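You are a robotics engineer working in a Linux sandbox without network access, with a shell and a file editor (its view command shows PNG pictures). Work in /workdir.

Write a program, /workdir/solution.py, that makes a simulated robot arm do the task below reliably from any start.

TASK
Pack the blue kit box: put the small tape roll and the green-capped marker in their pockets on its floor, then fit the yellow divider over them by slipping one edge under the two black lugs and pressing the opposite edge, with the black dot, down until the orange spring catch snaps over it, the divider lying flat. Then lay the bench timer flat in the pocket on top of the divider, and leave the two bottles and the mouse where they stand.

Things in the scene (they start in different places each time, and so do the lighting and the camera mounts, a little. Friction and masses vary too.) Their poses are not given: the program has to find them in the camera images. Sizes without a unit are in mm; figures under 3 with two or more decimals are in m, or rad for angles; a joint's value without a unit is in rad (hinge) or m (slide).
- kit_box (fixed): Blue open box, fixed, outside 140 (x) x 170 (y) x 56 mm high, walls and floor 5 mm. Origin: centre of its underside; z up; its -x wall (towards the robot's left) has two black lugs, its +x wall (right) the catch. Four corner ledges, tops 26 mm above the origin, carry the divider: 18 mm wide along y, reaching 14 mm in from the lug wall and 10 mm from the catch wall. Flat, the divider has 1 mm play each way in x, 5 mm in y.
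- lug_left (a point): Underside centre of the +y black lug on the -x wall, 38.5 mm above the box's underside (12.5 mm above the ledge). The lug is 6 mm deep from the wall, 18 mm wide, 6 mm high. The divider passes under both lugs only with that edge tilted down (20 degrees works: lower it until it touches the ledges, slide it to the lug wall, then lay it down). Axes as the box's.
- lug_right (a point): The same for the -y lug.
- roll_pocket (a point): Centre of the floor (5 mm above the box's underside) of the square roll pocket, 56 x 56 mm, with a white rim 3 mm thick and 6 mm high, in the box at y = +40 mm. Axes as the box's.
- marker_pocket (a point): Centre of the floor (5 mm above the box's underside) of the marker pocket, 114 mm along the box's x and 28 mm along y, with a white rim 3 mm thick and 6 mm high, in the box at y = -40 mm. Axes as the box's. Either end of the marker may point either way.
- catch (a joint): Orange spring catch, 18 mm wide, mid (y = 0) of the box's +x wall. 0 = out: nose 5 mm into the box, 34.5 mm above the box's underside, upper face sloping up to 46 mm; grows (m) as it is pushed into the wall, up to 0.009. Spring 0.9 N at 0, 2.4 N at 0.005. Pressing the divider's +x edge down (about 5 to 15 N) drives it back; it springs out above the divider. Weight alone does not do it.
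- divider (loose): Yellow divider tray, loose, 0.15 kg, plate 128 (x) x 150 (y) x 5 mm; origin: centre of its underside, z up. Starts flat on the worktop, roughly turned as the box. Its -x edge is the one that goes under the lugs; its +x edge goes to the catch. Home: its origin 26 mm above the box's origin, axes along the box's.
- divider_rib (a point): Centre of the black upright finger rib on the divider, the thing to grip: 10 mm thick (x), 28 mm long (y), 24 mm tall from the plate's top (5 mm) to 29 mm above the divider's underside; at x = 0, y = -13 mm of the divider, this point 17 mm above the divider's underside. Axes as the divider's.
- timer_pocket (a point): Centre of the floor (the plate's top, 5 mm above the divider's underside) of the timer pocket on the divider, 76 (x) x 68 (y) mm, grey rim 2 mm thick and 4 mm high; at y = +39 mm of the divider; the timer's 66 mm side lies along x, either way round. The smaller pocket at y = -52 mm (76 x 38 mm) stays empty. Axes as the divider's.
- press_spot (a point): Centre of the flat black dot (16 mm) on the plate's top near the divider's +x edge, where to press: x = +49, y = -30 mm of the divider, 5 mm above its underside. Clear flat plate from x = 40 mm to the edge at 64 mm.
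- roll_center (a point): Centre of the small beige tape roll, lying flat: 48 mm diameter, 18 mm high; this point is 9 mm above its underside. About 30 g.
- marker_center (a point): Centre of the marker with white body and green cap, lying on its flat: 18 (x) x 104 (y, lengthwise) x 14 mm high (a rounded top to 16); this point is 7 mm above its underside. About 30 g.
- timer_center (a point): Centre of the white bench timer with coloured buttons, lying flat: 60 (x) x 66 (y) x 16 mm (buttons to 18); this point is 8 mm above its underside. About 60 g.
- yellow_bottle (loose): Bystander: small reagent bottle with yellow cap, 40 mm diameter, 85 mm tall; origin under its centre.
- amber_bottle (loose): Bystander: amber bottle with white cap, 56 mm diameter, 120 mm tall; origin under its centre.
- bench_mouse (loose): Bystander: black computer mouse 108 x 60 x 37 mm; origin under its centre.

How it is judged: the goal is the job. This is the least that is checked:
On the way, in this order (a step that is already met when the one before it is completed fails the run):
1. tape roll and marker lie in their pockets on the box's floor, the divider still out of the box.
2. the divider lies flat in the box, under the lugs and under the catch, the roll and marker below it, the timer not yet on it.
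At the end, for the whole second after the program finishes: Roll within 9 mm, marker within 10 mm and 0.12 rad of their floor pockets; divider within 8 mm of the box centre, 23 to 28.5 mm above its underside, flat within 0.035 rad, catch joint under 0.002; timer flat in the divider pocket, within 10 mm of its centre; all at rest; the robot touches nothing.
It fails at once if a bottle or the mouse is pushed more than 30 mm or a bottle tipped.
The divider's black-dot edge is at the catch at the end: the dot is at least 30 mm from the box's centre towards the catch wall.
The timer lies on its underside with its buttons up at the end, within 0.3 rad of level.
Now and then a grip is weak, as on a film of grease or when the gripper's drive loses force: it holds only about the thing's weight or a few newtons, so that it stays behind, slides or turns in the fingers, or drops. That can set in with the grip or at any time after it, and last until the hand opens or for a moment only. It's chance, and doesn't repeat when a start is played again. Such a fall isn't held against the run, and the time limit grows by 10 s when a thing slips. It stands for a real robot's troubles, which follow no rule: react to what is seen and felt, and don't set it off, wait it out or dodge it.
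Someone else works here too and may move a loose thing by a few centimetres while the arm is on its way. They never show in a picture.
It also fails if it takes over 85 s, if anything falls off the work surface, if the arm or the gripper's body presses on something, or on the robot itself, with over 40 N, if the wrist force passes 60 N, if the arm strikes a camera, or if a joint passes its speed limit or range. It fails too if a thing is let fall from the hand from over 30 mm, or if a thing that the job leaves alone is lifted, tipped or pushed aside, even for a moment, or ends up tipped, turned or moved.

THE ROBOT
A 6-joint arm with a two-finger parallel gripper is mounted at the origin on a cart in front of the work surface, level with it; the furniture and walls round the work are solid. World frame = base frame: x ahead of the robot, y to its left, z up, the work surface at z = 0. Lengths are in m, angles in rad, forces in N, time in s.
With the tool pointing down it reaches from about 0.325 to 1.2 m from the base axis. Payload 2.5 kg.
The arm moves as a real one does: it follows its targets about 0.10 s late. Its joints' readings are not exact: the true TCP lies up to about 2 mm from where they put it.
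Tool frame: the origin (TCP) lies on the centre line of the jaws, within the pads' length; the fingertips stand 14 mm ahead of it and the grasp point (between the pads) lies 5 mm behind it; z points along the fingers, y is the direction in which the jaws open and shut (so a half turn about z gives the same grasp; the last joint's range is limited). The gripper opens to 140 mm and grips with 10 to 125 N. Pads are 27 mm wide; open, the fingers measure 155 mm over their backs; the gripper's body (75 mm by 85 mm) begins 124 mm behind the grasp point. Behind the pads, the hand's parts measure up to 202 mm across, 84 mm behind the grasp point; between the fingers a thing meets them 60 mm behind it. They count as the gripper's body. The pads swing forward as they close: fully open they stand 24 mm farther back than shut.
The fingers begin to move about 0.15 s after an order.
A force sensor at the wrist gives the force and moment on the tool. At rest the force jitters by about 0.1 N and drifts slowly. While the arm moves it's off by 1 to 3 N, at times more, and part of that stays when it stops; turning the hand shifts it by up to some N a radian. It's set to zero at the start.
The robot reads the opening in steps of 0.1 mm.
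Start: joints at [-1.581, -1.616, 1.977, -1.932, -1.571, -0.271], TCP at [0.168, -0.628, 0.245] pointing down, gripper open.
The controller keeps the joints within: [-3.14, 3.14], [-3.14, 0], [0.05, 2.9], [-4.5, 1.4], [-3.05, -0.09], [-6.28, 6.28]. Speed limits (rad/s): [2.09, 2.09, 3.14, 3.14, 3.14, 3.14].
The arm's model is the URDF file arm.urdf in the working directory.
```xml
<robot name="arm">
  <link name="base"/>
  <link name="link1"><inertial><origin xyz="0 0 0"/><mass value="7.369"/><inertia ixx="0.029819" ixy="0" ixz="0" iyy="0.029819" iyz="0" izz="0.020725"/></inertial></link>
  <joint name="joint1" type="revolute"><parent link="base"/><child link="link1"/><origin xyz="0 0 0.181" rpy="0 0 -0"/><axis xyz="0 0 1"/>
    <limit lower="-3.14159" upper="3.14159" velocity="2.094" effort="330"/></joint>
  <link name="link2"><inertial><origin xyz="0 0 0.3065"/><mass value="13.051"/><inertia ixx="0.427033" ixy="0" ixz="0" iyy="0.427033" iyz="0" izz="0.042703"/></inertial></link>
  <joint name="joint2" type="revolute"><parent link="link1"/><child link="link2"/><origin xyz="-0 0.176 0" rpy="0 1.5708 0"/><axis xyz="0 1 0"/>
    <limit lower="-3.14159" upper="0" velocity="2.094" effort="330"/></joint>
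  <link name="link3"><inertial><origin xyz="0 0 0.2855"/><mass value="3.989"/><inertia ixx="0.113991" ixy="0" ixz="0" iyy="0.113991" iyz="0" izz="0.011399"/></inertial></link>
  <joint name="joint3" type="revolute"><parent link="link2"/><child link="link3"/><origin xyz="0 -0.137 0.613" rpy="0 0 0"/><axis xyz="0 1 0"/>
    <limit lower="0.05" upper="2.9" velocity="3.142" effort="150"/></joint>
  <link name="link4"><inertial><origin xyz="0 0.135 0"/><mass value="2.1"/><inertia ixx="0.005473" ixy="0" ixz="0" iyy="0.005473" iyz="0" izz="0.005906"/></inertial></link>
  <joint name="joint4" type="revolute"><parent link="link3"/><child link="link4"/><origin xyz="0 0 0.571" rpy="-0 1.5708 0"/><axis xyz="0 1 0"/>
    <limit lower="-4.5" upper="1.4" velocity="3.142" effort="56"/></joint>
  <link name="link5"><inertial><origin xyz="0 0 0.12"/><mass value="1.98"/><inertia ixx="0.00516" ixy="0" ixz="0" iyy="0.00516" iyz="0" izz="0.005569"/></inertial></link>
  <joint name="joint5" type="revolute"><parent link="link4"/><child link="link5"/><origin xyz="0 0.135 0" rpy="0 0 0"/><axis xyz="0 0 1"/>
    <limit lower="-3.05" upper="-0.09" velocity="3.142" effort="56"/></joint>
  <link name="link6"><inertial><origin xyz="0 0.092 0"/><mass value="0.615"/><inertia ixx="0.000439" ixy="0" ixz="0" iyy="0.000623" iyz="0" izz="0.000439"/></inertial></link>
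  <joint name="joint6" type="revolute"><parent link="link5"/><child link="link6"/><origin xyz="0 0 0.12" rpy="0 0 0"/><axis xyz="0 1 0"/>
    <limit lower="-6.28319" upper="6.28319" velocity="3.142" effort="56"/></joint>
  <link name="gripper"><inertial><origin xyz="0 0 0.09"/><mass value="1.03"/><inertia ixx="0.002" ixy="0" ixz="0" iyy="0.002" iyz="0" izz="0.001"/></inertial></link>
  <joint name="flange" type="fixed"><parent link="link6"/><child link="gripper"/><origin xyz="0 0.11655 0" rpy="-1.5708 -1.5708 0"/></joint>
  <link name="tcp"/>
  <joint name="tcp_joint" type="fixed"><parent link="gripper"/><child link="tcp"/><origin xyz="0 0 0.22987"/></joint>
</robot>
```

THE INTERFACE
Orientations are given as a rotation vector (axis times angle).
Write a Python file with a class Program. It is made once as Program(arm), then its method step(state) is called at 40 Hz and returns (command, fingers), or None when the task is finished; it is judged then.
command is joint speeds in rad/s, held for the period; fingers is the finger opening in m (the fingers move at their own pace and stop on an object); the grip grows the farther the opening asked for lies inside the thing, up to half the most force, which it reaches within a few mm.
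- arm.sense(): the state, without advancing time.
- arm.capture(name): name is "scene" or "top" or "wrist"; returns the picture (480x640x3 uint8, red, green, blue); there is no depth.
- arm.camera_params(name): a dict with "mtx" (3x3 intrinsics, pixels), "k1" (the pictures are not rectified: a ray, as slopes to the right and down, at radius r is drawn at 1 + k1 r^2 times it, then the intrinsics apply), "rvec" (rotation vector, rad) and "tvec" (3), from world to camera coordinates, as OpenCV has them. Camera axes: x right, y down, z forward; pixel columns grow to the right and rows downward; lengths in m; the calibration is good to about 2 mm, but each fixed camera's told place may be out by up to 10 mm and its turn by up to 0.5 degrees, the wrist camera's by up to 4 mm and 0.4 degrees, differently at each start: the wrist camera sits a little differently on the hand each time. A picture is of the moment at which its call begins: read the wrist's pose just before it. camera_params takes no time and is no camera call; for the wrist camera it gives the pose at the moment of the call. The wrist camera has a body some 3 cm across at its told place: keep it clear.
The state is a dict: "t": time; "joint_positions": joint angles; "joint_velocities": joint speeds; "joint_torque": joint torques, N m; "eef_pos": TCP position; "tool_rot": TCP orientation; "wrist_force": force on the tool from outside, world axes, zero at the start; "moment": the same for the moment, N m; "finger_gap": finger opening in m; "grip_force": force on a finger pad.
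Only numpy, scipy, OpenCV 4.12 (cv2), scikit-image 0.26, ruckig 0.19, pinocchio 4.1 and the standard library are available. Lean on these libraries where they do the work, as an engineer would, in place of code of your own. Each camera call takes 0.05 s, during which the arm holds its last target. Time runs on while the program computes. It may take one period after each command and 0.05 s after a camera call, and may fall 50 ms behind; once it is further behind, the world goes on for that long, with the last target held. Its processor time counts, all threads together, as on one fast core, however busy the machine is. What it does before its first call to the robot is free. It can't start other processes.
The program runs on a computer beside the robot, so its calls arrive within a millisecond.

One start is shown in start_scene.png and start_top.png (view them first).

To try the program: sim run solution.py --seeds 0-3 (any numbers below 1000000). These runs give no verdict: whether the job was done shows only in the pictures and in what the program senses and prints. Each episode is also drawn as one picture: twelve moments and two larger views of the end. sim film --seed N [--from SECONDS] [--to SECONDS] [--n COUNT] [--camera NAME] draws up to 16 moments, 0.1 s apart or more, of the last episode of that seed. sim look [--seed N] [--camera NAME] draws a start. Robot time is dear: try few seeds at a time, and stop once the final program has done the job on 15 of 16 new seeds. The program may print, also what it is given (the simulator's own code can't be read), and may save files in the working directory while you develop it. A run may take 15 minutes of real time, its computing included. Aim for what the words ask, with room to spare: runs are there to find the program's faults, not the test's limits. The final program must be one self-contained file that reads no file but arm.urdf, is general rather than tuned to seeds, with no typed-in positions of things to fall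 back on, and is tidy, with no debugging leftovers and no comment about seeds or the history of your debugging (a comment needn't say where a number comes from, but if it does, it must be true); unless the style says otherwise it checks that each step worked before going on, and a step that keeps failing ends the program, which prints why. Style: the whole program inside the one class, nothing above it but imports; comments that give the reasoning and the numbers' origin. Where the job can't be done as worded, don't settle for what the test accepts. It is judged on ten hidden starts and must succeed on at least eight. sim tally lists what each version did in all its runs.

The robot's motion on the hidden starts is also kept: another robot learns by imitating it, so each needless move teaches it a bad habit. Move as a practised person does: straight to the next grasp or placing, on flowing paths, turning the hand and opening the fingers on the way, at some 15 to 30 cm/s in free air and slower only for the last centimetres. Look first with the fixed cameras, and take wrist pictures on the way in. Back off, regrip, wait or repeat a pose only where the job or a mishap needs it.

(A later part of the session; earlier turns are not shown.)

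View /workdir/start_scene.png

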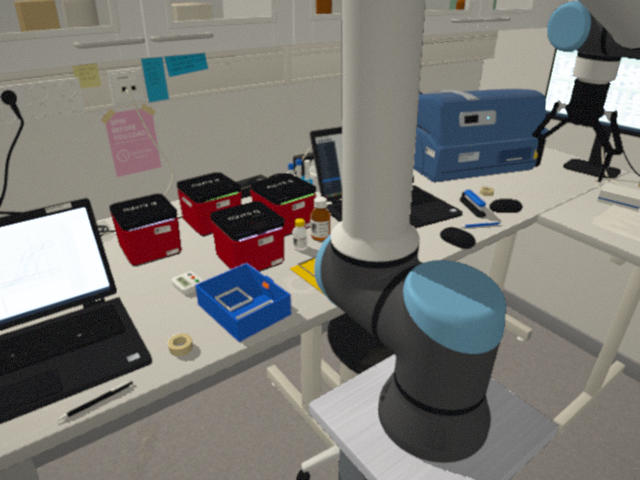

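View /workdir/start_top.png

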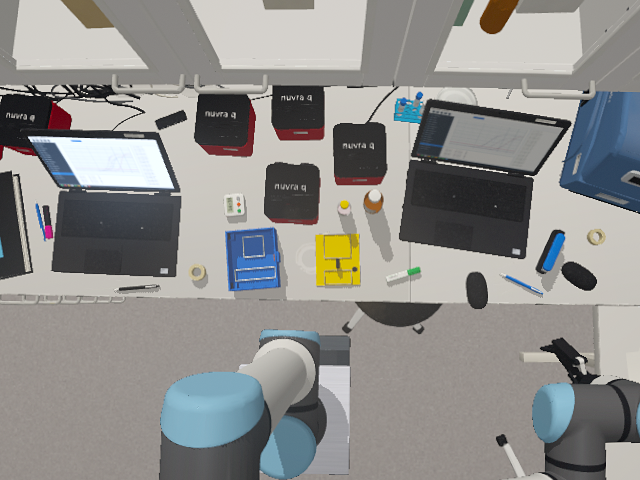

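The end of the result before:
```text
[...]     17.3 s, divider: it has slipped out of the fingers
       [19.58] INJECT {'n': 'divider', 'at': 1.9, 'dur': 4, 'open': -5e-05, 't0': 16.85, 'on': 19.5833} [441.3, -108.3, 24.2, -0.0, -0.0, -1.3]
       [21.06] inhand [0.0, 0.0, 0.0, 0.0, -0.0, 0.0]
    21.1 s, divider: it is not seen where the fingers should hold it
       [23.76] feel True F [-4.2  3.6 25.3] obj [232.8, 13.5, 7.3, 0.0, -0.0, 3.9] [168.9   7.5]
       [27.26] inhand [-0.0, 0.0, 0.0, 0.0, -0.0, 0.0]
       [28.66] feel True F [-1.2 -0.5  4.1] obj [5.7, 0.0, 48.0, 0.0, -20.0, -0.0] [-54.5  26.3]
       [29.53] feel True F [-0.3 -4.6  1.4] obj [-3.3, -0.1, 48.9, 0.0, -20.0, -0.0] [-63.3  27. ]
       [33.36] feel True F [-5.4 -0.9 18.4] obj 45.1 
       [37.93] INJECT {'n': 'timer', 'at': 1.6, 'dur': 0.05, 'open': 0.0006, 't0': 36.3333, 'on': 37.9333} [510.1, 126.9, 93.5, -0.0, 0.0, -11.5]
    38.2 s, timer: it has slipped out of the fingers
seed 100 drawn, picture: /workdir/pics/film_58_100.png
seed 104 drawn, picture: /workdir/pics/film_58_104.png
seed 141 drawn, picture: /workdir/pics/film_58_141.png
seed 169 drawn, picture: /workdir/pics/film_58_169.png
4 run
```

```bash
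cd /workdir && wc solution.py && sed -n 1,420p solution.py
```

```bash
cd /workdir && sed -n 420,760p solution.py
```

```bash
cd /workdir && sed -n 760,1200p solution.py; sim tally | tail -20
```

```text
 1056  6571 56068 solution.py
from types import SimpleNamespace

import cv2
import numpy as np
import pinocchio as pin
import ruckig
from scipy.optimize import least_squares


class Program:
    """Packs the kit box: marker, roll, divider, timer.

    The top camera gives the layout. Wrist pictures taken on the way in give the
    last millimetre, and the wrist force gives the moment of each set-down.

    Frames are 4x4 matrices. A thing's frame is at the centre of its underside,
    z up. The hand frame is the tool frame turned half about x, so that its z is
    up too: the jaws close along its y and the camera is on its +x side.
    A pose is a frame written as (x, y, z, roll, pitch, yaw).
    """

    DT = 0.025
    TRIES = 5
    FLIP = np.diag([1.0, -1.0, -1.0, 1.0])      # tool frame <-> hand frame

    # Speeds, m/s. Fingertips on a hard surface load the arm by about 45 N/mm
    # and the arm lags 0.1 s, so contact is sought at a creep.
    FAST, NEAR, CREEP = 0.27, 0.09, 0.006
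    TOUCH, BUMP = 3.5, 14.0     # N; the sensor is off by up to 5 N in fast moves

    # From the task's description of the box and the divider.
    WALL, FLOOR, LEDGE, PLATE = 0.056, 0.005, 0.026, 0.005
    DOT = (0.049, -0.030, PLATE)
    # Height of the fingertips, or of the load, when crossing the bench.
    CROSSING = WALL + 0.022
    # The devices and bottles behind the box are up to 0.13 m high.
    TALL = 0.14

    # width: between the jaws. half: half size in x and y. top: its height.
    # tips: fingertip height above its underside, just over its pocket's rim.
    # spot, turn: where and how the hand stands in the thing's frame.
    # pocket, play: its pocket's floor centre, and the room it has there.
    THINGS = {
        "marker": SimpleNamespace(
            width=0.018, half=(0.009, 0.052), top=0.016, tips=0.0065, spot=(0, 0),
            turn=np.pi / 2, pocket=(0, -0.040, FLOOR), play=(0.005, 0.005)),
        "roll": SimpleNamespace(
            width=0.048, half=(0.024, 0.024), top=0.018, tips=0.0065, spot=(0, 0),
            turn=0.0, pocket=(0, 0.040, FLOOR), play=(0.004, 0.004)),
        "timer": SimpleNamespace(
            width=0.066, half=(0.030, 0.033), top=0.018, tips=0.0055, spot=(0, 0),
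            turn=0.0, pocket=(0, 0.039, PLATE), play=(0.005, 0.004)),
        "divider": SimpleNamespace(
            width=0.010, half=(0.064, 0.075), top=0.029, tips=0.010, spot=(0, -0.013),
            turn=np.pi / 2),
    }

    # Hue (degrees), saturation and value ranges once the worktop is made white.
    COLOURS = {
        "blue": ((195, 245), (0.30, 1), (0.18, 9)),
        "yellow": ((40, 76), (0.42, 1), (0.25, 9)),
        "beige": ((28, 76), (0.11, 0.42), (0.30, 9)),
        "green": ((105, 170), (0.25, 1), (0.20, 9)),
        "orange": ((3, 34), (0.32, 1), (0.30, 9)),
        "display": ((45, 115), (0.08, 0.36), (0.30, 9)),
    }
    # Measured in wrist pictures: the marker's cap along its y, the timer's
    # buttons and display, and how far the fingertips show towards the camera.
    CAP = (0.013, 0.052)
    ORANGE_BUTTON, GREEN_BUTTON, DISPLAY = (0.0127, 0), (0.0127, -0.0192), (-0.013, 0)
    TIP_FRONT = 0.013

    class Mishap(Exception):
        """A step went wrong in a way that another try may mend."""

    class GiveUp(Exception):
        """The job cannot go on."""

    def __init__(self, arm):
        self.arm = arm
        self.model = pin.buildModelFromUrdf("arm.urdf")
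        self.data = self.model.createData()
        self.tcp = self.model.getFrameId("tcp")
        self.shapes = self.make_shapes()
        self.job = self.run()
        self.state = None
        self.moves = []
        self.pace = 1.0             # rate of the moves' clock, for braking
        self.held = None            # name of the thing in the fingers
        self.grasp = np.eye(4)      # the hand in that thing's frame
        self.width = 0.0            # its width between the jaws
        self.firm = 0.0             # the grip force it was taken with
        self.shaky = False          # the grip has wavered, so it may have shifted
        self.box_measured = False
        self.where = {}             # name -> last known frame
        self.mount = np.eye(4)      # the hand as the told wrist camera sees it
        self.tip_edges = []

    def step(self, state):
        if self.state is None:
            self.joints = np.array(state["joint_positions"])
            self.rest = self.pose_of(self.hand(state))
            self.fingers = state["finger_gap"]
            self.calm_force = np.array(state["wrist_force"])
        self.state = state
        self.force = state["wrist_force"] - self.calm_force
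        try:
            next(self.job)
        except StopIteration:
            return None
        except self.GiveUp as why:
            print(f"Stopped at {state['t']:.1f} s: {why}")
            return None
        for move in self.moves:
            move.time += self.pace * self.DT
        self.rest = self.rest + sum(m.delta for m in self.moves if self.left(m) <= 0)
        self.moves = [m for m in self.moves if self.left(m) > 0]
        return self.joint_speeds(self.frame_of(self.pose())), self.fingers

    # ------------------------------------------------------------------ the job

    def run(self):
        self.survey()
        yield from self.persist("marker", self.pack)
        yield from self.persist("roll", self.pack)
        yield from self.persist("divider", self.hook_divider)
        yield from self.persist("divider", self.press_divider)
        yield from self.persist("timer", self.pack)
        yield from self.settle()

    def persist(self, name, action):
        """Try an action until it works, finding the thing anew after a mishap."""
        for attempt in range(self.TRIES):
            try:
                if attempt:
                    yield from self.recover(name)
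                yield from action(name)
                return
            except self.Mishap as what:
                self.report(name, what)
        raise self.GiveUp(f"the {name} went wrong {self.TRIES} times")

    def report(self, name, what):
        print(f"{self.state['t']:.1f} s, {name}: {what}")

    def recover(self, name):
        """Stop, put back what is still in the hand, and find the thing again."""
        yield from self.brake()
        if self.held:
            yield from self.put_back(name)
        # Look from here, then from over the walls with the fingers out of the
        # way, then from high up, and last with the top camera.
        for tips, gap in ((0, self.width + 0.012), (self.CROSSING, 0.09), (0.20, 0.12)):
            if self.rise(tips + self.tip_reach(0)):
                yield from self.settle(guard=False)
            self.fingers = max(gap, self.state["finger_gap"])
            yield from self.wait(lambda: self.state["finger_gap"] > gap - 0.002, 1.0, guard=False)
            view = self.wrist_view()
            if not self.box_measured and self.apart(view.hand, self.where["box"]) < 0.12:
                self.locate("box", view)        # the fingers may have to go in beside its walls
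            if self.locate(name, view, lost=True):
                return
            if name == "roll" and tips:
                yield from self.topple_roll(view)
        # Farther off than it could have rolled, it would be a look-alike.
        guesses = [guess for guess in self.guesses(name, self.view("top"), lost=True)
                   if self.apart(guess, self.where[name]) < 0.35]
        if not guesses:
            raise self.GiveUp(f"the {name} is nowhere to be seen the right way up")
        self.where[name] = min(guesses, key=lambda guess: self.apart(guess, self.where[name]))

    def pack(self, name):
        """Take the marker, the roll or the timer to its pocket."""
        if self.box_measured and self.in_pocket(name):      # it may have fallen in
            yield from self.lift(self.CROSSING + self.tip_reach(0), guard=False)
            return
        thing = self.THINGS[name]
        yield from self.pick(name)
        if self.width != thing.width:
            raise self.Mishap("it could only be gripped crosswise, and needs a new grip")
        height = self.CROSSING + self.grasp[2, 3]
        yield from self.lift(height)
        yield from self.cross(self.above(self.placing(name), height))
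        if not self.box_measured:
            yield from self.measure_box(name)
        yield from self.set_down(self.placing(name))
        yield from self.release(thing.width + 0.010)
        yield from self.lift(self.CROSSING + self.tip_reach(0), guard=False)
        view = self.wrist_view()
        if name != "timer":     # the clearest view of the box there is
            self.locate("box", view)
        if not (self.locate(name, view) and self.in_pocket(name)):
            raise self.Mishap("it is not seen in its pocket")

    def measure_box(self, name):
        """On the first way in, aim between the walls from a picture at speed, which
        is blurred by a few mm, and then into the pocket from one on the way down."""
        for height in (0.032, None):
            yield from self.look_for("box")
            goal = self.placing(name)
            yield from self.line_up(goal)
            if height:
                self.descend(goal[2] + height, self.FAST)
                yield from self.wait(lambda: self.left() < 0.2)
        self.box_measured = True

    def pocket(self, name):
        return self.where["divider" if name == "timer" else "box"] @ self.frame(self.THINGS[name].pocket)

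    def placing(self, name):
        """The hand's pose with the thing in its pocket. The jaws lie along the
        box's x, where there is room for them, except on the marker."""
        pose = self.pose_of(self.pocket(name))
        yaw = self.handy(pose[5] + (0 if name == "marker" else np.pi / 2))
        return np.r_[pose[:2], pose[2] + self.grasp[2, 3], 0, 0, yaw]

    def in_pocket(self, name):
        thing = self.THINGS[name]
        seen = np.linalg.inv(self.pocket(name)) @ self.where[name]
        outline = np.zeros((1, 3)) if name == "roll" else self.block(thing.half, 0, 0)
        size = np.array(thing.half[::-1]) * (name != "roll")     # long side along x
        spare = size + thing.play - np.abs(self.apply(seen, outline)[:, :2])
        return bool(np.all(spare > 0.001))      # any closer, it might be on the rim

    def hook_divider(self, name):
        """Slip the divider's edge under the lugs and lean it on the catch."""
        if self.divider_hooked():
            yield from self.lift(self.rib_clearance(), guard=False)
            return
        steep, leaning = np.radians(20), np.radians(6.5)
        # The edge's lower corner comes down between the lugs (to x = -59 mm, plus
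        # 1.7 mm for the tilted plate's thickness) and the ledges' end (-51 mm).
        entry = (-0.0545, self.LEDGE)
        yield from self.pick(name)
        x, z = self.edge_in_box()
        if self.over_box(self.where[name][:3, 3]) and x < entry[0] and z < self.LEDGE + 0.010:
            # A failed try has left its edge partly under a lug: draw it out first.
            self.move(np.r_[(entry[0] - x) * self.where[name][:3, 0], 0, 0, 0], self.NEAR / 3)
            yield from self.settle()
        over = self.hooking((entry[0], self.CROSSING), steep)
        yield from self.lift(over[2])
        yield from self.cross(over)
        self.check_divider_grip()

        goal = self.hooking(entry, steep)
        yield from self.line_up(goal)
        yield from self.set_down(goal)
        if self.shaky or abs(self.edge_in_box()[1] - self.LEDGE) > 0.003:
            self.check_divider_grip()
            if abs(self.edge_in_box()[1] - self.LEDGE) > 0.004:
                raise self.Mishap("its edge has not come down on the ledges")
        try:
            # Slide just clear of the ledges until the upper corner meets the wall.
            self.move([0, 0, 0.0007, 0, 0, 0], self.NEAR)
            yield from self.feel(-self.where["box"][:3, 0], 0.0062, 0.006)
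            # Turn about the edge. A straight move cuts the arc by 0.5 mm towards
            # the ledges and the wall, so the edge is kept off both.
            x, z = self.edge_in_box()
            self.move(self.hooking((x + 0.0004, z + 0.0002), leaning) - self.goal(), self.NEAR / 1.5)
            yield from self.settle()
        except self.Mishap as what:
            if not self.held:
                raise
            # It rests on the ledges and can't be lifted from under the lugs:
            # let go, and see how it lies.
            self.report(name, what)
        yield from self.release(0.030)
        yield from self.lift(self.rib_clearance(), guard=False)
        if not (self.locate(name, self.wrist_view()) and self.divider_hooked()):
            raise self.Mishap("its edge is not seen under the lugs")

    def hooking(self, edge, tilt):
        """The hand's pose with the divider's lug edge at (x, z) of the box."""
        pivot = self.frame((edge[0], 0, edge[1]), pitch=-tilt)
        return self.pose_of(self.where["box"] @ pivot @ self.frame((0.064, 0, 0)) @ self.grasp)

    def edge_in_box(self):
        divider = self.frame_of(self.goal()) @ np.linalg.inv(self.grasp)
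        return self.apply(np.linalg.inv(self.where["box"]) @ divider, (-0.064, 0, 0))[[0, 2]]

    def rib_clearance(self):
        """Hand height that passes over the rib of the divider leaning on the catch."""
        return self.LEDGE + 0.008 + self.THINGS["divider"].top + 0.010 + self.tip_reach(0)

    def check_divider_grip(self):
        """Measure how the divider sits in the fingers; small slips are allowed for."""
        view = self.wrist_view()
        carried = view.hand @ np.linalg.inv(self.grasp)
        # The pads fix all but sliding along y and z and turning about x.
        seen, _ = self.fit(view, self.shapes["divider"], carried,
                           (0.001, 0.01, 0.01, 0.2, 0.005, 0.02), (30, 12, 5, 3))
        if seen is None:
            raise self.Mishap("it is not seen where the fingers should hold it")
        slip = self.pose_of(np.linalg.inv(carried) @ seen)
        turn, shift = abs(slip[3]), np.linalg.norm(slip[:3])
        self.firm, self.shaky = self.state["grip_force"], False
        if turn > 0.025 or shift > 0.0016:      # less is the picture's own error
            self.grasp = np.linalg.inv(seen) @ view.hand
        if turn > 0.07 or shift > 0.008:
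            raise self.Mishap("it has slipped in the fingers")

    def divider_in_box(self):
        return self.pose_of(np.linalg.inv(self.where["box"]) @ self.where["divider"])

    def divider_hooked(self):
        """Hooked, its centre is at most 8 mm over the ledges; on top of the lugs
        or of a wall it is 15 mm or more over them."""
        x, y, z, _, _, yaw = self.divider_in_box()
        return abs(x) < 0.004 and abs(y) < 0.008 and abs(yaw) < 0.06 and z < self.LEDGE + 0.0125

    def press_divider(self, name):
        """Press the dot with shut fingers until the plate lies on all four ledges."""
        if not self.divider_hooked():
            yield from self.hook_divider(name)
        box, (_, y, z, *_) = self.where["box"], self.divider_in_box()
        dot = self.pose_of(box @ self.frame((self.DOT[0], self.DOT[1] + y, 0), yaw=np.pi / 2))
        home = self.LEDGE + self.PLATE + self.tip_reach(0)
        # The dot is 113 mm from the pivot and the plate's centre 64 mm.
        raised = max(z - self.LEDGE, 0) * 113 / 64
        self.fingers = 0.0
        self.rise(self.rib_clearance())
        yield from self.cross(self.above(dot, self.goal()[2]))
        self.descend(home + raised + 0.003, self.NEAR)
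        yield from self.wait(lambda: self.left() < 0.1)
        # The catch yields to 15 N at most, so 18 N is the ledges, or a jam.
        met = yield from self.feel((0, 0, -1), raised, 0.007, speed=0.016, limit=18.0)
        low = self.pose()[2] < home + 0.003
        yield from self.lift(self.CROSSING + self.tip_reach(0), guard=False)
        seen = self.locate(name, self.wrist_view())
        if not (met and low and seen and self.divider_in_box()[2] < self.LEDGE + 0.005):
            raise self.Mishap("it has not stayed down under the catch")
        self.seat_divider()

    def seat_divider(self):
        """Latched, it is flat on the ledges; only x, y and yaw are taken as seen."""
        x, y, _, _, _, yaw = self.divider_in_box()
        self.where["divider"] = self.where["box"] @ self.frame((x, y, self.LEDGE), yaw=yaw)

    # ---------------------------------------------------------------- handling

    def pick(self, name):
        """Go to the thing, following it with the wrist camera, and grip it."""
        thing = self.THINGS[name]
        goal, gap, self.width = self.choose_grasp(name)
        hover = thing.top - thing.tips + 0.020      # tips 20 mm above its top
        if np.linalg.norm((goal - self.goal())[:2]) > 0.015:
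            height = max(self.CROSSING + self.tip_reach(0), goal[2] + hover)
            yield from self.lift(height, guard=False)
            yield from self.cross(self.above(goal, height), gap)
        else:
            yield from self.lift(goal[2] + hover, guard=False)
        self.fingers = gap
        # Someone may move it meanwhile: go on only once a picture from close
        # by agrees with where the hand is heading.
        for look in range(5):
            yield from self.look_for(name, rough=look == 0)
            goal, self.fingers, self.width = self.choose_grasp(name, goal[5])
            shift = yield from self.line_up(goal)
            if look and shift < 0.004:
                break
            self.descend(goal[2] + hover, self.FAST)
            yield from self.wait(lambda: self.left() < 0.2)
        else:
            raise self.Mishap("it does not keep still")
        self.move(goal - self.goal(), self.NEAR)
        # The fingers start 0.15 s after the order, when the arm has caught up.
        yield from self.wait(lambda: self.left() < 0.03)
        self.fingers = self.width - 0.003      # gives a grip of 20 to 35 N
        gripped = yield from self.wait(lambda: self.state["grip_force"] > 10, 0.55, False)
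        yield from self.wait(lambda: False, 0.1, False)
        if not gripped or abs(self.state["finger_gap"] - self.width) > 0.004:
            raise self.Mishap("the grip is weak, or not on it")
        self.held, self.firm, self.shaky = name, self.state["grip_force"], False
        if not self.over_box(goal[:3]):
            self.bench[name] = self.where[name]
        self.grasp = np.linalg.inv(self.where[name]) @ self.frame_of(goal)

    def look_for(self, name, rough=False):
        if not self.locate(name, self.wrist_view(), rough=rough):
            yield from self.settle()        # a finger may have been hiding it
            if not self.locate(name, self.wrist_view()):
                raise self.Mishap(f"the {name} is not where it was last seen")

    def choose_grasp(self, name, chosen=None):
        """The gripping pose, the opening to arrive with and the width gripped,
        clear of neighbours. chosen is the heading of an earlier choice."""
        thing = self.THINGS[name]
        boxed = self.over_box(self.where[name][:3, 3])      # then keep well over the rims
        spot = (*thing.spot, thing.tips + 0.002 * boxed + self.tip_reach(thing.width))
        pose = self.pose_of(self.where[name] @ self.frame(spot, yaw=thing.turn))
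        if name != "divider":
            pose[5] = self.handy(pose[5])
        grips, ends, enough = [(pose[5], thing.width)], [pose[5]], 0.008
        if name == "roll":
            # Any heading will do. At first take one that the hand turns through
            # anyway, with room to spare; keep to it unless it gets tight.
            ends = [chosen] * 2
            if chosen is None:
                ends, enough = [self.goal()[5], self.pose_of(self.where["box"])[5] + np.pi / 2], 0.035
            grips = [(self.handy(ends[1] + turn), thing.width) for turn in np.arange(12) * np.pi / 12]
        elif name == "timer" and boxed:
            grips.append((self.handy(pose[5] + np.pi / 2), 2 * thing.half[0]))
        options = []
        for spare in (0.024, 0.012, 0.007):
            for heading, width in grips:
                option = np.r_[pose[:5], heading]
                room = min(self.room_to_grip(name, option, width + spare), enough)
                turning = np.sum(np.abs(heading - np.array(ends))) + 0.1 * abs(heading - ends[-1])
                # Room counts most, and under 2 mm of it overrides all else.
                merit = room + 0.3 * spare - 0.006 * turning + 10 * min(room - 0.002, 0)
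                options.append((merit, room, option, width + spare, width))
        _, room, *grasp = max(options, key=lambda option: option[0])
        if boxed and room < -0.002:
            raise self.GiveUp(f"the {name} has fallen where the fingers can't get round it")
        return grasp

    def set_down(self, goal):
        """Lower, slowly past the height of the rims, until the support is felt."""
        self.descend(goal[2] + 0.012, self.FAST)
        yield from self.wait(lambda: self.left() < 0.12)
```

```text
        yield from self.wait(lambda: self.left() < 0.12)
        # After a wavering grip the thing may hang up to a centimetre lower.
        speed = 2 * self.CREEP if self.shaky else self.NEAR / 3
        yield from self.feel((0, 0, -1), self.goal()[2] - goal[2] - 0.0022, 0.006, speed)

    def release(self, gap):
        name, self.held = self.held, None
        self.where[name] = self.hand(self.state) @ np.linalg.inv(self.grasp)
        self.fingers = gap
        # By the time the arm answers the next order they are fully clear.
        free = self.width + 0.002
        if not (yield from self.wait(lambda: self.state["finger_gap"] > free, 1.0, False)):
            raise self.GiveUp("the fingers do not open")

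    def put_back(self, name):
        """Return a badly held thing to the bench so that it can be gripped anew."""
        # For the timer, the place that the divider has left is the roomiest.
        goal = self.pose_of(self.bench["divider" if name == "timer" else name] @ self.grasp)
        if name != "divider":
            goal[5] = self.handy(goal[5])
        if np.linalg.norm((goal - self.goal())[:2]) > 0.015:
            height = max(self.goal()[2], goal[2] + self.CROSSING + 0.02)
            yield from self.lift(height, guard=False)
            yield from self.cross(self.above(goal, height))
        else:
            yield from self.line_up(goal)
        try:
            yield from self.set_down(goal)
        except self.Mishap:
            # Hanging low in the fingers, it meets the bench early: that will do.
            if not self.held or self.pose()[2] > goal[2] + 0.025:
                raise
        yield from self.release(self.width + 0.012)

    def topple_roll(self, view):
        """If the roll has landed on its edge, push it over with shut fingers."""
        floor = self.support(self.where["roll"][:3, 3], "roll")
        for centre, angle in self.patches(view, "beige", floor + 0.030, (0.015, 0.036), (0.042, 0.064)):
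            # Push 38 mm up its 48 mm face, from 30 mm off to its middle, with the
            # pads' backs or their edges, and if possible towards the box's centre.
            across, pushes = np.r_[-np.sin(angle), np.cos(angle), 0, 0, 0, 0], []
            for heading in (angle, angle + np.pi / 2):
                end = np.r_[centre, floor + 0.038 + self.tip_reach(0), 0, 0, self.handy(heading)]
                pushes += [(end + side * across, end) for side in (-0.030, 0.030)]
            pushes = [push for push in pushes if all(self.room_to_grip("roll", pose, 0) > 0.002 for pose in push)]
            if not pushes:
                continue
            start, end = max(pushes, key=lambda push: self.apart(self.frame_of(push[0]), self.where["box"]))
            self.fingers = 0.0
            yield from self.cross(self.above(start, self.goal()[2]))
            yield from self.wait(lambda: self.state["finger_gap"] < 0.002 and self.left() < 0.1, 1.0)
            self.descend(start[2], self.NEAR)
            yield from self.wait(lambda: self.left() < 0.1)
            self.move(end - start, self.NEAR / 2)
            yield from self.settle()
            yield from self.lift(self.CROSSING + self.tip_reach(0))
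            self.where["roll"] = self.lying(self.frame_of(end), "roll")
            raise self.Mishap("it stood on its edge and has been pushed over")

    # ------------------------------------------------------------------ motion
    # The hand's pose is the sum of overlapping jerk-limited moves, so a lift, a
    # crossing, a correction and a descent flow into each other.

    def move(self, delta, speed, bow=(0, 0)):
        """Start a move by delta; bow bends its middle sideways."""
        delta, bow = np.array(delta, float), np.r_[bow, 0, 0, 0, 0]
        # A radian counts as 0.17 m, which keeps turning under 1.6 rad/s.
        length = max(np.hypot(np.linalg.norm(delta[:3]), 3 * np.linalg.norm(bow)),
                     0.17 * np.linalg.norm(delta[3:]), 1e-6)
        limits = ruckig.InputParameter(1)
        limits.target_position = [length]
        limits.max_velocity, limits.max_acceleration, limits.max_jerk = [speed], [0.8], [6.0]
        profile = ruckig.Trajectory(1)
        ruckig.Ruckig(1).calculate(limits, profile)
        move = SimpleNamespace(delta=delta, bow=bow, length=length, profile=profile, time=0.0)
        self.moves.append(move)
        return move

    def left(self, move=None):
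        """Time left of one move, or of them all."""
        return max((m.profile.duration - m.time for m in ([move] if move else self.moves)), default=0)

    def pose(self):
        pose = self.rest.copy()
        for move in self.moves:
            done = move.profile.at_time(move.time)[0][0] / move.length
            pose += done * move.delta + 4 * done * (1 - done) * move.bow
        return pose

    def goal(self):
        return self.rest + sum(move.delta for move in self.moves)

    def joint_speeds(self, hand):
        """Speeds that bring the controller's joint target to this hand frame."""
        tool, joints = hand @ self.FLIP, self.joints.copy()
        for _ in range(2):
            jacobian = pin.computeFrameJacobian(
                self.model, self.data, joints, self.tcp, pin.LOCAL_WORLD_ALIGNED)
            pin.framesForwardKinematics(self.model, self.data, joints)
            now = self.data.oMf[self.tcp]
            error = np.r_[tool[:3, 3] - now.translation, pin.log3(tool[:3, :3] @ now.rotation.T)]
            joints += np.linalg.solve(jacobian, error)
        speeds = (joints - self.joints) / self.DT
        speeds /= max(1, np.max(np.abs(speeds) / (0.85 * self.model.velocityLimit)))
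        self.joints = self.joints + speeds * self.DT
        return speeds

    def wait(self, done, timeout=np.inf, guard=True):
        """Let time pass until done(), watching for a drop or a knock."""
        end = self.state["t"] + timeout
        while not done():
            if self.state["t"] >= end:
                return False
            self.watch_grip()
            if guard and np.linalg.norm(self.force) > self.BUMP:
                self.flinch()
                raise self.Mishap("the hand met something unexpected")
            # Follow the sensor's drift; a contact builds up far faster.
            self.calm_force += 0.1 * self.force
            yield
        return True

    def watch_grip(self):
        if not self.held:
            return
        self.shaky |= self.state["grip_force"] < 0.85 * self.firm
        if self.state["finger_gap"] < self.fingers + 0.0003 and self.state["grip_force"] < 1:
            name, self.held = self.held, None
            self.where[name] = self.lying(self.hand(self.state) @ np.linalg.inv(self.grasp), name)
            raise self.Mishap("it has slipped out of the fingers")

    def settle(self, guard=True):
        yield from self.wait(lambda: not self.moves, guard=guard)
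        yield from self.wait(lambda: False, 0.1, guard)

    def brake(self):
        while self.moves and self.pace > 0:
            self.pace = max(self.pace - self.DT / 0.25, 0)
            yield
        self.rest, self.moves, self.pace = self.pose(), [], 1.0
        yield from self.settle(guard=False)

    def flinch(self):
        """Drop all moves and pull the target back to where the lagging arm is."""
        self.rest, self.moves = self.pose_of(self.hand(self.state)), []
        self.rest[:3] += 0.0002 * self.force / np.linalg.norm(self.force)

    def feel(self, direction, clear, reach, speed=NEAR / 3, limit=TOUCH):
        """Cover the distance expected to be clear, then creep on by up to reach.
        Stops wherever it is resisted, and tells whether it was."""
        way = np.r_[direction, 0, 0, 0]
        self.move(way * max(clear, 0), speed)
        creep_at = self.state["t"] + max(self.left() - 0.1, 0)
        while self.moves or reach:
            self.watch_grip()
            if reach and self.state["t"] >= creep_at:
                self.move(way * reach, self.CREEP)
                reach = 0
            # Braking upsets the force reading until the arm is down to the creep.
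            settling = self.state["t"] < creep_at + 0.25
            if -self.force @ way[:3] > limit + 3 * settling:
                self.flinch()
                return True
            if np.linalg.norm(self.force) > limit + self.BUMP:
                self.flinch()
                raise self.Mishap("it is jammed")
            self.calm_force += 0.15 * settling * self.force
            yield
        return False

    def rise(self, height):
        if height > self.goal()[2] + 0.001:
            return self.move([0, 0, height - self.goal()[2], 0, 0, 0], self.FAST)

    def descend(self, height, speed):
        if height < self.goal()[2]:
            self.move([0, 0, height - self.goal()[2], 0, 0, 0], speed)

    def lift(self, height, guard=True):
        """Start upwards; return halfway, when a crossing can safely blend in."""
        move = self.rise(height)
        if move:
            yield from self.wait(lambda: move.time > move.profile.duration / 2, guard=guard)

    def cross(self, goal, gap=None):
        """Cross to goal, round anything tall or else over it. Returns 0.3 s
        early, with the place in view of the wrist camera."""
        start = self.goal()
        bow = self.plan_bow(start, goal, max(self.fingers, gap or 0))
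        if bow is None:
            height = max(goal[2], start[2]) + self.TALL - self.WALL
            yield from self.lift(height)
            yield from self.wait(lambda: self.left() < 0.2)
            start, goal, bow = self.goal(), self.above(goal, height), (0, 0)
        move = self.move(goal - start, self.FAST, bow)
        if gap is not None:
            yield from self.wait(lambda: move.time > 0.2)       # out of the box by now
            self.fingers = gap
        yield from self.wait(lambda: self.left(move) < 0.3)

    def line_up(self, goal):
        """Correct all but the height; a large correction gets a head start."""
        delta = self.above(goal, self.goal()[2]) - self.goal()
        move = self.move(delta, self.FAST)
        yield from self.wait(lambda: self.left(move) < 0.35)
        return move.length

    def plan_bow(self, start, goal, gap):
        """The least sideways bow that keeps hand and load clear, or None."""
        way = (goal - start)[:2]
        side = np.array([-way[1], way[0]]) / max(np.linalg.norm(way), 1e-6)
        done = np.linspace(0, 1, 21)[:, None]
        for size in sorted(np.arange(-7, 8) * 0.018, key=abs):
            path = start + done * (goal - start)
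            path[:, :2] += 4 * done * (1 - done) * size * side
            points, radii = self.hand_discs(path, gap)
            room = np.min(self.mapped_room(points, self.map.tall, self.TALL) - radii, axis=1)
            # The ends are as they are; the way between may not be tighter.
            wanted = min(0.016, max(min(room[0], room[-1]) - 0.002, 0.004))
            if room[1:-1].min() >= wanted and np.hypot(*path[:, :2].T).min() > 0.35:
                return size * side
        return None

    def room_to_grip(self, name, pose, gap):
        """Least horizontal room between the open hand and anything but this thing."""
        (points,), radii = self.hand_discs([pose], gap)
        x, y = np.abs(self.apply(np.linalg.inv(self.where["box"]), points)[:, :2]).T
        # Both fingers must be on the thing's own side of the walls.
        if self.over_box(pose[:3]):
            blocks = [(np.minimum(0.065 - x, 0.080 - y), self.WALL),
                      (np.maximum(0.051 - x, 0.062 - y), self.LEDGE)]
        else:
            blocks = [(np.maximum(x - 0.070, y - 0.085), self.WALL)]
        for other, thing in self.THINGS.items():
            if other != name:
                half = (0.005, 0.014) if other == "divider" else thing.half     # its rib
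                local = self.apply(np.linalg.inv(self.where[other]), points)[:, :2] - thing.spot
                blocks.append((np.max(np.abs(local) - half, axis=1), self.where[other][2, 3] + thing.top))
        rooms = [np.where(points[:, 2] < top, distance, 1) for distance, top in blocks]
        rooms += [self.mapped_room(points, self.map.tall, self.TALL), self.mapped_room(points, self.map.low, 0.035)]
        return np.min(rooms - radii)

    def hand_discs(self, poses, gap):
        """The hand and its load at each pose, as the lowest points and the radii
        of discs: the pads' corners, the knuckles, the outer links, the load's rim."""
        tips = -self.tip_reach(gap)
        discs = [(x, side * y, tips + z, radius) for side in (-1, 1) for x, y, z, radius in (
            (-0.010, gap / 2 + 0.0035, 0, 0.004), (0.010, gap / 2 + 0.0035, 0, 0.004),
            (0, gap / 2 + 0.010, 0.046, 0.016), (0, max(gap / 2 + 0.020, 0.045), 0.070, 0.020))]
        if self.held:
            half = self.THINGS[self.held].half
            rim = [(i * half[0], j * half[1], 0) for i in np.linspace(-1, 1, 5) for j in (-1, 0, 1)]
            discs += [(*point, 0) for point in self.apply(np.linalg.inv(self.grasp), rim)]
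        discs = np.array(discs)
        return np.array([self.apply(self.frame_of(pose), discs[:, :3]) for pose in poses]), discs[:, 3]

    def mapped_room(self, points, distances, top):
        """Distance to the mapped obstacles, for the points that are below their top."""
        # The map is as the top camera saw it; the box ties it to the wrist's view.
        mapped = points[..., :2] - self.where["box"][:2, 3] + self.map.box
        cells = np.clip((mapped - self.map.corner) / self.map.cell, 0, np.array(distances.shape) - 1).astype(int)
        return np.where(points[..., 2] < top, distances[cells[..., 0], cells[..., 1]], 1)

    # -------------------------------------------------------------- perception

    def survey(self):
        """Find everything in the top picture, and map what stands in the way."""
        view = self.view("top")
        for name in ("box", "divider", "marker", "roll", "timer"):
            guesses = self.guesses(name, view, lost=True)
            if not guesses:
                raise self.GiveUp(f"the {name} is not seen from the top camera")
            # Look-alikes lie farther along the bench than the kit's own things.
            hub = self.where.get("box", np.eye(4))
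            self.where[name] = min(guesses, key=lambda guess: self.apart(guess, hub))
        self.bench = dict(self.where)       # places to put things back
        self.map = self.obstacle_map(view)
        self.wrist_view()       # the wide-open fingers give the camera's distance best

    def obstacle_map(self, view):
        """Grids of the distance to the nearest tall and the nearest low obstacle."""
        cell, corner = 0.003, self.where["box"][:2, 3] - (0.35, 0.85)
        grid = corner + cell * np.moveaxis(np.mgrid[:250, :570], 0, -1)
        seen = self.sample(view, self.project(view, np.dstack([grid, np.zeros(grid.shape[:2])])))
        # Leave out the kit's own things, each by a circle round it.
        apart = np.linalg.norm(grid[:, :, None] - [frame[:2, 3] for frame in self.where.values()], axis=-1)
        foreign = np.all(apart > (0.105, 0.105, 0.055, 0.035, 0.045), axis=-1)
        # A difference of channels, unlike saturation, survives glare on the lens.
        red = foreign & (seen[..., 0] - seen[..., 1:].max(axis=-1) > 0.07) & (seen[..., 0] < 0.8)
        dark = foreign & (seen.max(axis=-1) < 0.47) & ~self.mask(seen, "blue")
        # Tall: the devices (red, with black lids some 0.15 m square), the amber bottle
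        # and the one with the yellow cap. The laptops and the mouse are dark and low.
        _, labels, stats, _ = cv2.connectedComponentsWithStats(np.uint8(red | dark))
        sides = stats[:, 2:4] * cell
        lid_sized = np.all((sides > 0.12) & (sides < 0.22), axis=1)
        reddened = np.bincount(labels[red], minlength=len(stats)) > 25

        def distance_to(mask):
            return cell * cv2.distanceTransform(np.uint8(~mask), cv2.DIST_L2, 5)

        tall = lid_sized[labels] | reddened[labels] & (distance_to(red) < 0.17)
        tall |= distance_to(foreign & self.mask(seen, "yellow")) < 0.018
        return SimpleNamespace(cell=cell, corner=corner, box=self.where["box"][:2, 3],
                               tall=distance_to(tall), low=distance_to(dark))

    def view(self, camera):
        """A picture with the worktop made white, and the camera it was taken with."""
        state, told = self.arm.sense(), self.arm.camera_params(camera)
        picture = self.arm.capture(camera)
        pixels = picture[::8, ::8].reshape(-1, 3).astype(np.float32)
        pale = pixels[np.ptp(pixels, axis=1) < 0.2 * pixels.max(axis=1)]
        level = pale.sum(axis=1)
        white = np.median(pale[level > 0.8 * np.percentile(level, 95)], axis=0)
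        from_world = self.frame(np.ravel(told["tvec"]))
        from_world[:3, :3] = cv2.Rodrigues(np.array(told["rvec"], float))[0]
        return SimpleNamespace(
            image=cv2.transform(picture.astype(np.float32), np.diag(1 / white)),
            from_world=from_world, matrix=np.array(told["mtx"], float),
            lens=np.array([told["k1"], 0, 0, 0]), hand=self.hand(state), gap=state["finger_gap"])

    def wrist_view(self):
        """A wrist picture. The told mount is up to 4 mm out, so the open
        fingertips in the picture are used to put it right."""
        view = self.view("wrist")
        view.from_world = view.from_world @ view.hand       # from the hand, for now
        if not self.held and view.gap > 0.036 and abs(view.gap - self.fingers) < 0.001:
            mount = self.mount
            for reach in (3,) if len(self.tip_edges) > 1 else (12, 4):
                edges, _ = self.find_edges(view, self.tip_shape(view.gap), mount, reach)
                mount = self.solve(view, np.vstack(self.tip_edges + [edges]), np.eye(4), mount,
                                   (0.003, 0.003, 0.003, 0.0005, 0.0005, 0.003))
            self.mount = mount
            self.tip_edges.append(edges)
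        view.from_world = view.from_world @ self.mount @ np.linalg.inv(view.hand)
        return view

    def locate(self, name, view, lost=False, rough=False):
        """Update where a thing is from a wrist picture; False if it is not seen.
        lost: it may lie any way round. rough: a blurred patch of its colour will do."""
        known = self.where[name]
        flat, askew = (0.02, 0.02, 0, 0, 0, 0.3), (0.02, 0.02, 0.02, 0.15, 0.15, 0.3)
```

```text
        flat, askew = (0.02, 0.02, 0, 0, 0, 0.3), (0.02, 0.02, 0.02, 0.15, 0.15, 0.3)
        if name == "box":
            tries = [(known, (0.004, 0.004, 0.002, 0, 0, 0.02))]
        else:
            guesses = sorted(self.guesses(name, view, lost), key=lambda guess: self.apart(guess, known))[:2]
            if name != "divider":       # after a fall it may lean on a rim or a wall
                tries = [(start, flat) for start in guesses + [self.lying(known, name)]]
                tries += [(start, askew) for start in guesses]
            elif lost:                  # it may lean either way, on the box or in it
                tries = [(start @ self.frame((0, 0, 0), pitch=lean), askew)
                         for start in [self.lying(known, name)] + guesses for lean in (0, -0.3, 0.3)]
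            else:
                tries = [(start, askew if known[2, 3] > 0 else flat) for start in [known] + guesses]
        reaches = (30, 12, 4, 3) if name in ("box", "divider") else (8, 4, 3)
        fits = []
        for start, spread in tries:
            seen, match = self.fit(view, self.shapes[name], start, spread, reaches)
            if seen is not None and seen[2, 2] > np.cos(0.6):
                fits.append((match, seen))
                if not lost:
                    break
        if not fits and rough and guesses:
            fits = [(0, guesses[0])]
        if not fits:
            return False
        seen = max(fits, key=lambda fit: fit[0])[1]
        # Only the divider is large enough for its height and tilt to be trusted.
        self.where[name] = seen if name == "divider" and seen[2, 3] > 0.007 else self.lying(seen, name)
        return True

    def guesses(self, name, view, lost):
        """Rough frames for a thing, from patches of its colour and size."""
        if name in ("box", "divider"):
            # Both lie with their +x side towards the robot's right.
            colour, z = ("blue", self.WALL) if name == "box" else ("yellow", self.PLATE)
            found = []
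            for centre, angle in self.patches(view, colour, z, (0.10, 0.17), (0.12, 0.20), 7):
                yaw = (angle + np.pi / 4) % (np.pi / 2) - 3 * np.pi / 4
                found.append(self.frame((*centre, 0), yaw=yaw))
            return [self.lying(frame, name) for frame in found]
        z = self.support(self.where[name][:3, 3], name) if name in self.where else 0
        if name == "roll":
            found = []
            for pale in (0, 0.18, 0.25):        # a shadow under warm light is pale beige too
                for centre, _ in self.patches(view, "beige", z + 0.014, (0.028, 0.060), (0.040, 0.064), pale=pale):
                    ring = self.sample(view, self.project(view, self.disc(0.019, z + 0.018, centre)[None]))
                    if np.mean(self.mask(ring, "beige", pale) | self.mask(ring, "black")) > 0.7:
                        found.append(self.frame((*centre, 0)))
                if any(self.apart(frame, self.where.get("roll", self.where["box"])) < 0.5 for frame in found):
                    break
        elif name == "timer":
            found, small = [], (0.004, 0.018)
            greens = self.patches(view, "green", z + 0.018, small, small)
            for orange, _ in self.patches(view, "orange", z + 0.018, small, small):
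                for green, _ in greens:
                    dx, dy = orange - green
                    if abs(np.hypot(dx, dy) + self.GREEN_BUTTON[1]) < 0.005:
                        found.append(self.frame((*orange, 0), yaw=np.arctan2(-dx, dy))
                                     @ self.frame((-self.ORANGE_BUTTON[0], 0, 0)))
        else:
            found = []
            for centre, angle in self.patches(view, "green", z + 0.010, (0.010, 0.028), (0.028, 0.052)):
                ends = [self.frame((*centre, 0), yaw=angle + end + turn) @ self.frame((0, -np.mean(self.CAP), 0))
                        for end in (-np.pi / 2, np.pi / 2) for turn in np.linspace(-0.2, 0.2, 9)]
                if not lost:
                    ends = [end for end in ends[4::9] if end[:3, 1] @ self.where[name][:3, 1] > 0]
                found += sorted(ends, key=lambda end: self.barrel_shows(view, self.lying(end, name)))[-1:]
        return [self.lying(frame, name) for frame in found]

    def barrel_shows(self, view, marker):
        """How well both faint sides of the marker's white barrel show there."""
        along, across = np.mgrid[-0.048:0.008:0.004, -0.013:0.0131:0.002]
        points = self.apply(marker, np.dstack([across, along, np.full_like(along, 0.008)]))
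        steps = np.abs(np.diff(self.sample(view, self.project(view, points)), axis=1)).sum(axis=-1)
        return np.minimum(np.minimum(steps[:, :5].max(axis=1), steps[:, -5:].max(axis=1)), 0.12).mean()

    def patches(self, view, colour, z, short, long, bridge=1, pale=0):
        """(centre, direction of the long side) of patches at height z."""
        mask = np.uint8(self.mask(view.image, colour, pale))
        to_world, found = np.linalg.inv(view.from_world), []
        pixel = (to_world[2, 3] - z) / view.matrix[0, 0]
        if short[0] > 12 * pixel:       # big enough to survive the removal of colour fringes
            mask = cv2.morphologyEx(mask, cv2.MORPH_OPEN, np.ones((3, 3)))
        mask = cv2.morphologyEx(mask, cv2.MORPH_CLOSE, np.ones((bridge, bridge)))
        for contour in cv2.findContours(mask, cv2.RETR_LIST, cv2.CHAIN_APPROX_SIMPLE)[0]:
            # Holes run the other way round and have a positive area.
            if cv2.contourArea(contour, True) > 0 or max(cv2.boundingRect(contour)[2:]) * pixel < long[0] / 2:
                continue
            slopes = cv2.undistortPoints(np.float64(contour), view.matrix, view.lens)[:, 0]
            rays = np.c_[slopes, np.ones(len(slopes))] @ to_world[:3, :3].T
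            points = to_world[:2, 3] + rays[:, :2] * (z - to_world[2, 3]) / rays[:, 2:]
            centre, size, angle = cv2.minAreaRect(np.float32(1000 * points))
            centre, size = np.array(centre) / 1000, np.array(size) / 1000 + pixel
            within_reach = 0.325 < np.linalg.norm(centre) < 1.2
            if within_reach and short[0] <= min(size) <= short[1] and long[0] <= max(size) <= long[1]:
                found.append((centre, np.radians(angle + 90 * (size[1] > size[0]))))
        return found

    def fit(self, view, shape, start, spread, reaches):
        """Fit a shape's outlines to the colour edges, searching ever closer.
        spread is how far each of the frame's coordinates may be from start.
        Returns the frame (None if it doesn't fit) and how many edges match closely."""
        frame = start
        for reach in reaches:
            edges, visible = self.find_edges(view, shape, frame, reach)
            if len(edges) < 15:
                return None, 0
            frame = self.solve(view, edges, start, frame, spread, max(reach / 6, 0.5))
        # A thing lying a little askew on a rim is still within 3 pixels.
        misfit = np.abs(self.misfit(view, edges, frame))
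        fits = np.sum(misfit < 3) >= max(15, 0.6 * visible)
        return (frame if fits else None), np.sum(misfit < 1)

    def find_edges(self, view, shape, frame, reach):
        """Rows of (shape point, edge pixel, outward normal), and how many outline
        points were in sight at all. Each part's outline is its convex hull."""
        rows, visible = [], 0
        offsets = np.arange(-reach - 3, reach + 3.1, 0.5)
        for colour, corners, usable in shape:
            pixels = self.project(view, self.apply(frame, corners))
            hull = cv2.convexHull(np.float32(pixels), returnPoints=False)[:, 0]
            hull = np.r_[hull, hull[0]]
            sides = np.diff(pixels[hull], axis=0)
            run = np.r_[0, np.cumsum(np.linalg.norm(sides, axis=1))]
            marks = np.arange(1, run[-1], np.clip(run[-1] / 150, 2, 8))
            points = np.stack([np.interp(marks, run, column) for column in corners[hull].T], axis=1)
            normals = (sides[:, ::-1] * (1, -1) / np.diff(run)[:, None])[np.searchsorted(run, marks) - 1]
            if usable:
                points, normals = points[usable(points)], normals[usable(points)]
            centres = self.project(view, self.apply(frame, points))
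            rays = self.sample(view, centres[:, None] + offsets[:, None] * normals[:, None])
            inside, black = self.mask(rays, colour), self.mask(rays, "black")
            if colour in ("beige", "display"):      # tell them from tinted shadows by contrast
                deepest = np.max(inside * cv2.cvtColor(rays, cv2.COLOR_RGB2HSV)[..., 1], axis=1, keepdims=True)
                inside = self.mask(rays, colour, 0.62 * deepest)
            # An edge has the colour just inside it and not just outside. Black
            # outside is a finger in front, as is all beyond the picture.
            ends = inside[:, 3:-7] & inside[:, 5:-5] & ~inside[:, 6:-4] & ~inside[:, 10:]
            rays = rays ** 2.2      # undo the gamma, with which blur shifts edges to the dark side
            if colour == "black":
                ends &= rays[:, 10:].min(axis=-1) > 0.15
            else:
                ends &= ~black[:, 10:]
                rays = rays - rays.mean(axis=-1, keepdims=True)     # blind to grey shadows
            visible += np.sum(~black[:, np.isin(offsets, (-2, 3))].any(axis=1))
            hit = ends.any(axis=1)
            last = 5 + np.argmin(np.where(ends, np.abs(offsets[5:-5]), np.inf), axis=1)
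            # The edge itself is the centre of the colour change round there.
            window = last[:, None] + np.arange(-4, 5)
            change = np.take_along_axis(np.sum(np.diff(rays, axis=1) ** 2, axis=-1), window, axis=1) + 1e-9
            offset = np.sum(change * (offsets[window] + 0.25), axis=1) / change.sum(axis=1)
            offset += 0.3           # measured: patches show this many pixels too small
            rows.append(np.c_[points, centres + offset[:, None] * normals, normals][hit])
        return np.vstack(rows), visible

    def misfit(self, view, edges, frame):
        error = self.project(view, self.apply(frame, edges[:, :3])) - edges[:, 3:5]
        return np.sum(error * edges[:, 5:], axis=1)

    def solve(self, view, edges, prior, guess, spread, scale=0.5):
        """The frame near prior that best explains the edges; stray ones count little."""
        spread = np.array(spread)
        free = spread > 0

        def frame_at(x):
            pose = np.zeros(6)
            pose[free] = x * spread[free]
            return prior @ self.frame_of(pose)

        x = self.pose_of(np.linalg.inv(prior) @ guess)[free] / spread[free]
        weights = 1 / np.hypot(1, self.misfit(view, edges, guess) / (4 * scale))
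        for _ in range(2):
            x = x + least_squares(
                lambda step: np.r_[weights * self.misfit(view, edges, frame_at(x + step)), x + step],
                np.zeros_like(x), method="lm", xtol=1e-3, ftol=1e-3).x
            weights = 1 / np.hypot(1, self.misfit(view, edges, frame_at(x)) / scale)
        return frame_at(x)

    def make_shapes(self):
        """Each thing's parts as (colour, corners, which outline points to use)."""
        cap = (0, np.mean(self.CAP))
        cap_half = np.ptp(self.CAP) / 2
        return {
            # The catch's housing sticks out of the middle of the +x wall.
            "box": [("blue", self.block((0.070, 0.085), 0, self.WALL),
                     lambda p: (p[:, 0] < 0) | (np.abs(p[:, 1]) > 0.02))],
            # The pockets' grey rims hide the middle of the plate's ends.
            "divider": [("yellow", self.block((0.064, 0.075), 0, self.PLATE), lambda p: np.abs(p[:, 0]) > 0.043),
                        ("yellow", self.block((0.038, 0.034), self.PLATE, self.PLATE, (0, 0.039)), None)],
            "marker": [("green", np.vstack([self.block((0.0088, cap_half), 0.002, 0.011, cap),
                                            self.block((0.004, cap_half), 0.016, 0.016, cap)]), None)],
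            "roll": [("beige", np.vstack([self.disc(0.024, 0), self.disc(0.024, 0.018)]), None)],
            "timer": [("display", self.block((0.0096, 0.023), 0.016, 0.016, self.DISPLAY), None),
                      ("orange", self.disc(0.0055, 0.0175, self.ORANGE_BUTTON), None),
                      ("green", self.disc(0.0055, 0.0175, self.GREEN_BUTTON), None)],
        }

    def tip_shape(self, gap):
        """The fingertips' end faces; their inner and front edges show cleanly."""
        z = -self.tip_reach(gap)

        def usable(p):
            out = np.abs(p[:, 1]) - gap / 2
            return (out < 1e-4) & (np.abs(p[:, 0]) < 0.008) | (p[:, 0] > 0) & (np.abs(out - 0.0032) < 0.0018)

        return [("black", self.block((self.TIP_FRONT, 0.0032), z, z, (0, side * (gap / 2 + 0.0032))), usable)
                for side in (-1, 1)]

    def mask(self, rgb, colour, pale=0):
        """Which pixels have the colour, and a saturation of at least pale."""
        if colour == "black":       # glare on the lens lifts black to a dark grey
            return (rgb.max(axis=-1) < 0.35) & (np.ptp(rgb, axis=-1) < 0.08)
        hsv = cv2.cvtColor(rgb, cv2.COLOR_RGB2HSV)
        low, high = np.array(self.COLOURS[colour], float).T
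        return (cv2.inRange(hsv, low, high) > 0) & (hsv[..., 1] >= pale)

    def project(self, view, points):
        local = self.apply(view.from_world, points)
        slopes = local[..., :2] / local[..., 2:]
        slopes = slopes * (1 + view.lens[0] * np.sum(slopes ** 2, axis=-1, keepdims=True))
        return slopes @ view.matrix[:2, :2].T + view.matrix[:2, 2]

    @staticmethod
    def sample(view, pixels):
        return cv2.remap(view.image, np.float32(pixels), None, cv2.INTER_LINEAR)

    # ---------------------------------------------------------------- geometry

    def over_box(self, point):
        return bool(np.all(np.abs(self.apply(np.linalg.inv(self.where["box"]), point)[:2]) < (0.07, 0.085)))

    def support(self, point, name):
        """Height of what a thing at this place would lie on."""
        if name == "box":
            return 0.0
        if name == "divider":
            return self.LEDGE + 0.015 if self.over_box(point) else 0.0
        local = self.apply(np.linalg.inv(self.where["divider"]), point)
        if np.all(np.abs(local[:2]) < self.THINGS["divider"].half):
            return self.where["divider"][2, 3] + self.PLATE
        return self.FLOOR if self.over_box(point) else 0.0

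    def lying(self, frame, name):
        x, y, _, _, _, yaw = self.pose_of(frame)
        return self.frame((x, y, self.support((x, y, 0), name)), yaw=yaw)

    def hand(self, state):
        tool = self.frame(state["eef_pos"])
        tool[:3, :3] = pin.exp3(np.array(state["tool_rot"], float))
        return tool @ self.FLIP

    @staticmethod
    def tip_reach(gap):
        """Fingertips' lead on the TCP: 14 mm shut and 24 mm less at 140 mm open,
        which is the arc of a 100 mm link that starts 0.049 rad inwards."""
        return 0.014 - 0.1 * (np.cos(0.049) - np.sqrt(1 - (gap / 0.2 - 0.049) ** 2))

    @staticmethod
    def handy(yaw):
        """Of the two headings that grip alike, the one from -135 to 45 degrees:
        the hand starts in that range and so never needs a half turn."""
        return (yaw + 0.75 * np.pi) % np.pi - 0.75 * np.pi

    @staticmethod
    def apart(one, other):
        return np.linalg.norm((one - other)[:2, 3])

    @staticmethod
    def above(pose, height):
        return np.r_[pose[:2], height, pose[3:]]

    @staticmethod
    def frame(xyz, roll=0.0, pitch=0.0, yaw=0.0):
        frame = np.eye(4)
        frame[:3, :3], frame[:3, 3] = pin.rpy.rpyToMatrix(roll, pitch, yaw), xyz
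        return frame

    def frame_of(self, pose):
        return self.frame(pose[:3], *pose[3:])

    @staticmethod
    def pose_of(frame):
        return np.r_[frame[:3, 3], pin.rpy.matrixToRpy(frame[:3, :3].copy())]

    @staticmethod
    def apply(frame, points):
        return np.asarray(points) @ frame[:3, :3].T + frame[:3, 3]

    @staticmethod
    def block(half, low, high, centre=(0, 0)):
        return np.array([(centre[0] + i * half[0], centre[1] + j * half[1], z)
                         for i in (-1, 1) for j in (-1, 1) for z in {low, high}])

    @staticmethod
    def disc(radius, z, centre=(0, 0)):
        angles = np.linspace(0, 2 * np.pi, 32, endpoint=False)
        return np.c_[centre[0] + radius * np.cos(angles), centre[1] + radius * np.sin(angles), np.full(32, z)]
versions 1-4: 16 runs
version 5, dev.py: 1 runs, on seeds 2; peak wrist force 33 N, highest fall 0 mm, largest shift of a thing to be left alone 0 mm
version 6, dev.py: 1 runs, on seeds 2; peak wrist force 7 N, highest fall 0 mm, largest shift of a thing to be left alone 0 mm
version 7, dev.py: 1 runs, on seeds 2; peak wrist force 23 N, highest fall 1 mm, largest shift of a thing to be left alone 0 mm
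version 8, dev.py: 4 runs, on seeds 3-6; peak wrist force 29 N, highest fall 1 mm, largest shift of a thing to be left alone 0 mm
version 9, dev.py: 8 runs, on seeds 7-14; peak wrist force 21 N, highest fall 1 mm, largest shift of a thing to be left alone 0 mm
version 10, dev.py: 4 runs, on seeds 8-11; peak wrist force 68 N, highest fall 45 mm, largest shift of a thing to be left alone 0 mm
version 11, dev.py: 4 runs, on seeds 8-11; peak wrist force 33 N, highest fall 41 mm, largest shift of a thing to be left alone 0 mm
version 12, dev.py: 3 runs, on seeds 9-11; peak wrist force 33 N, highest fall 22 mm, largest shift of a thing to be left alone 0 mm
version 13, dev.py: 1 runs, on seeds 10; peak wrist force 20 N, highest fall 22 mm, largest shift of a thing to be left alone 0 mm
version 14, dev.py: 8 runs, on seeds 100,104,111,125,129,141,163,169; peak wrist force 23 N, highest fall 1 mm, largest shift of a thing to be left alone 0 mm
version 15, dev.py: 3 runs, on seeds 100,141,169; peak wrist force 22 N, highest fall 1 mm, largest shift of a thing to be left alone 0 mm
version 16, dev.py: 4 runs, on seeds 100,104,141,169; peak wrist force 25 N, highest fall 74 mm, largest shift of a thing to be left alone 0 mm
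The program as it stands hasn't run.
```

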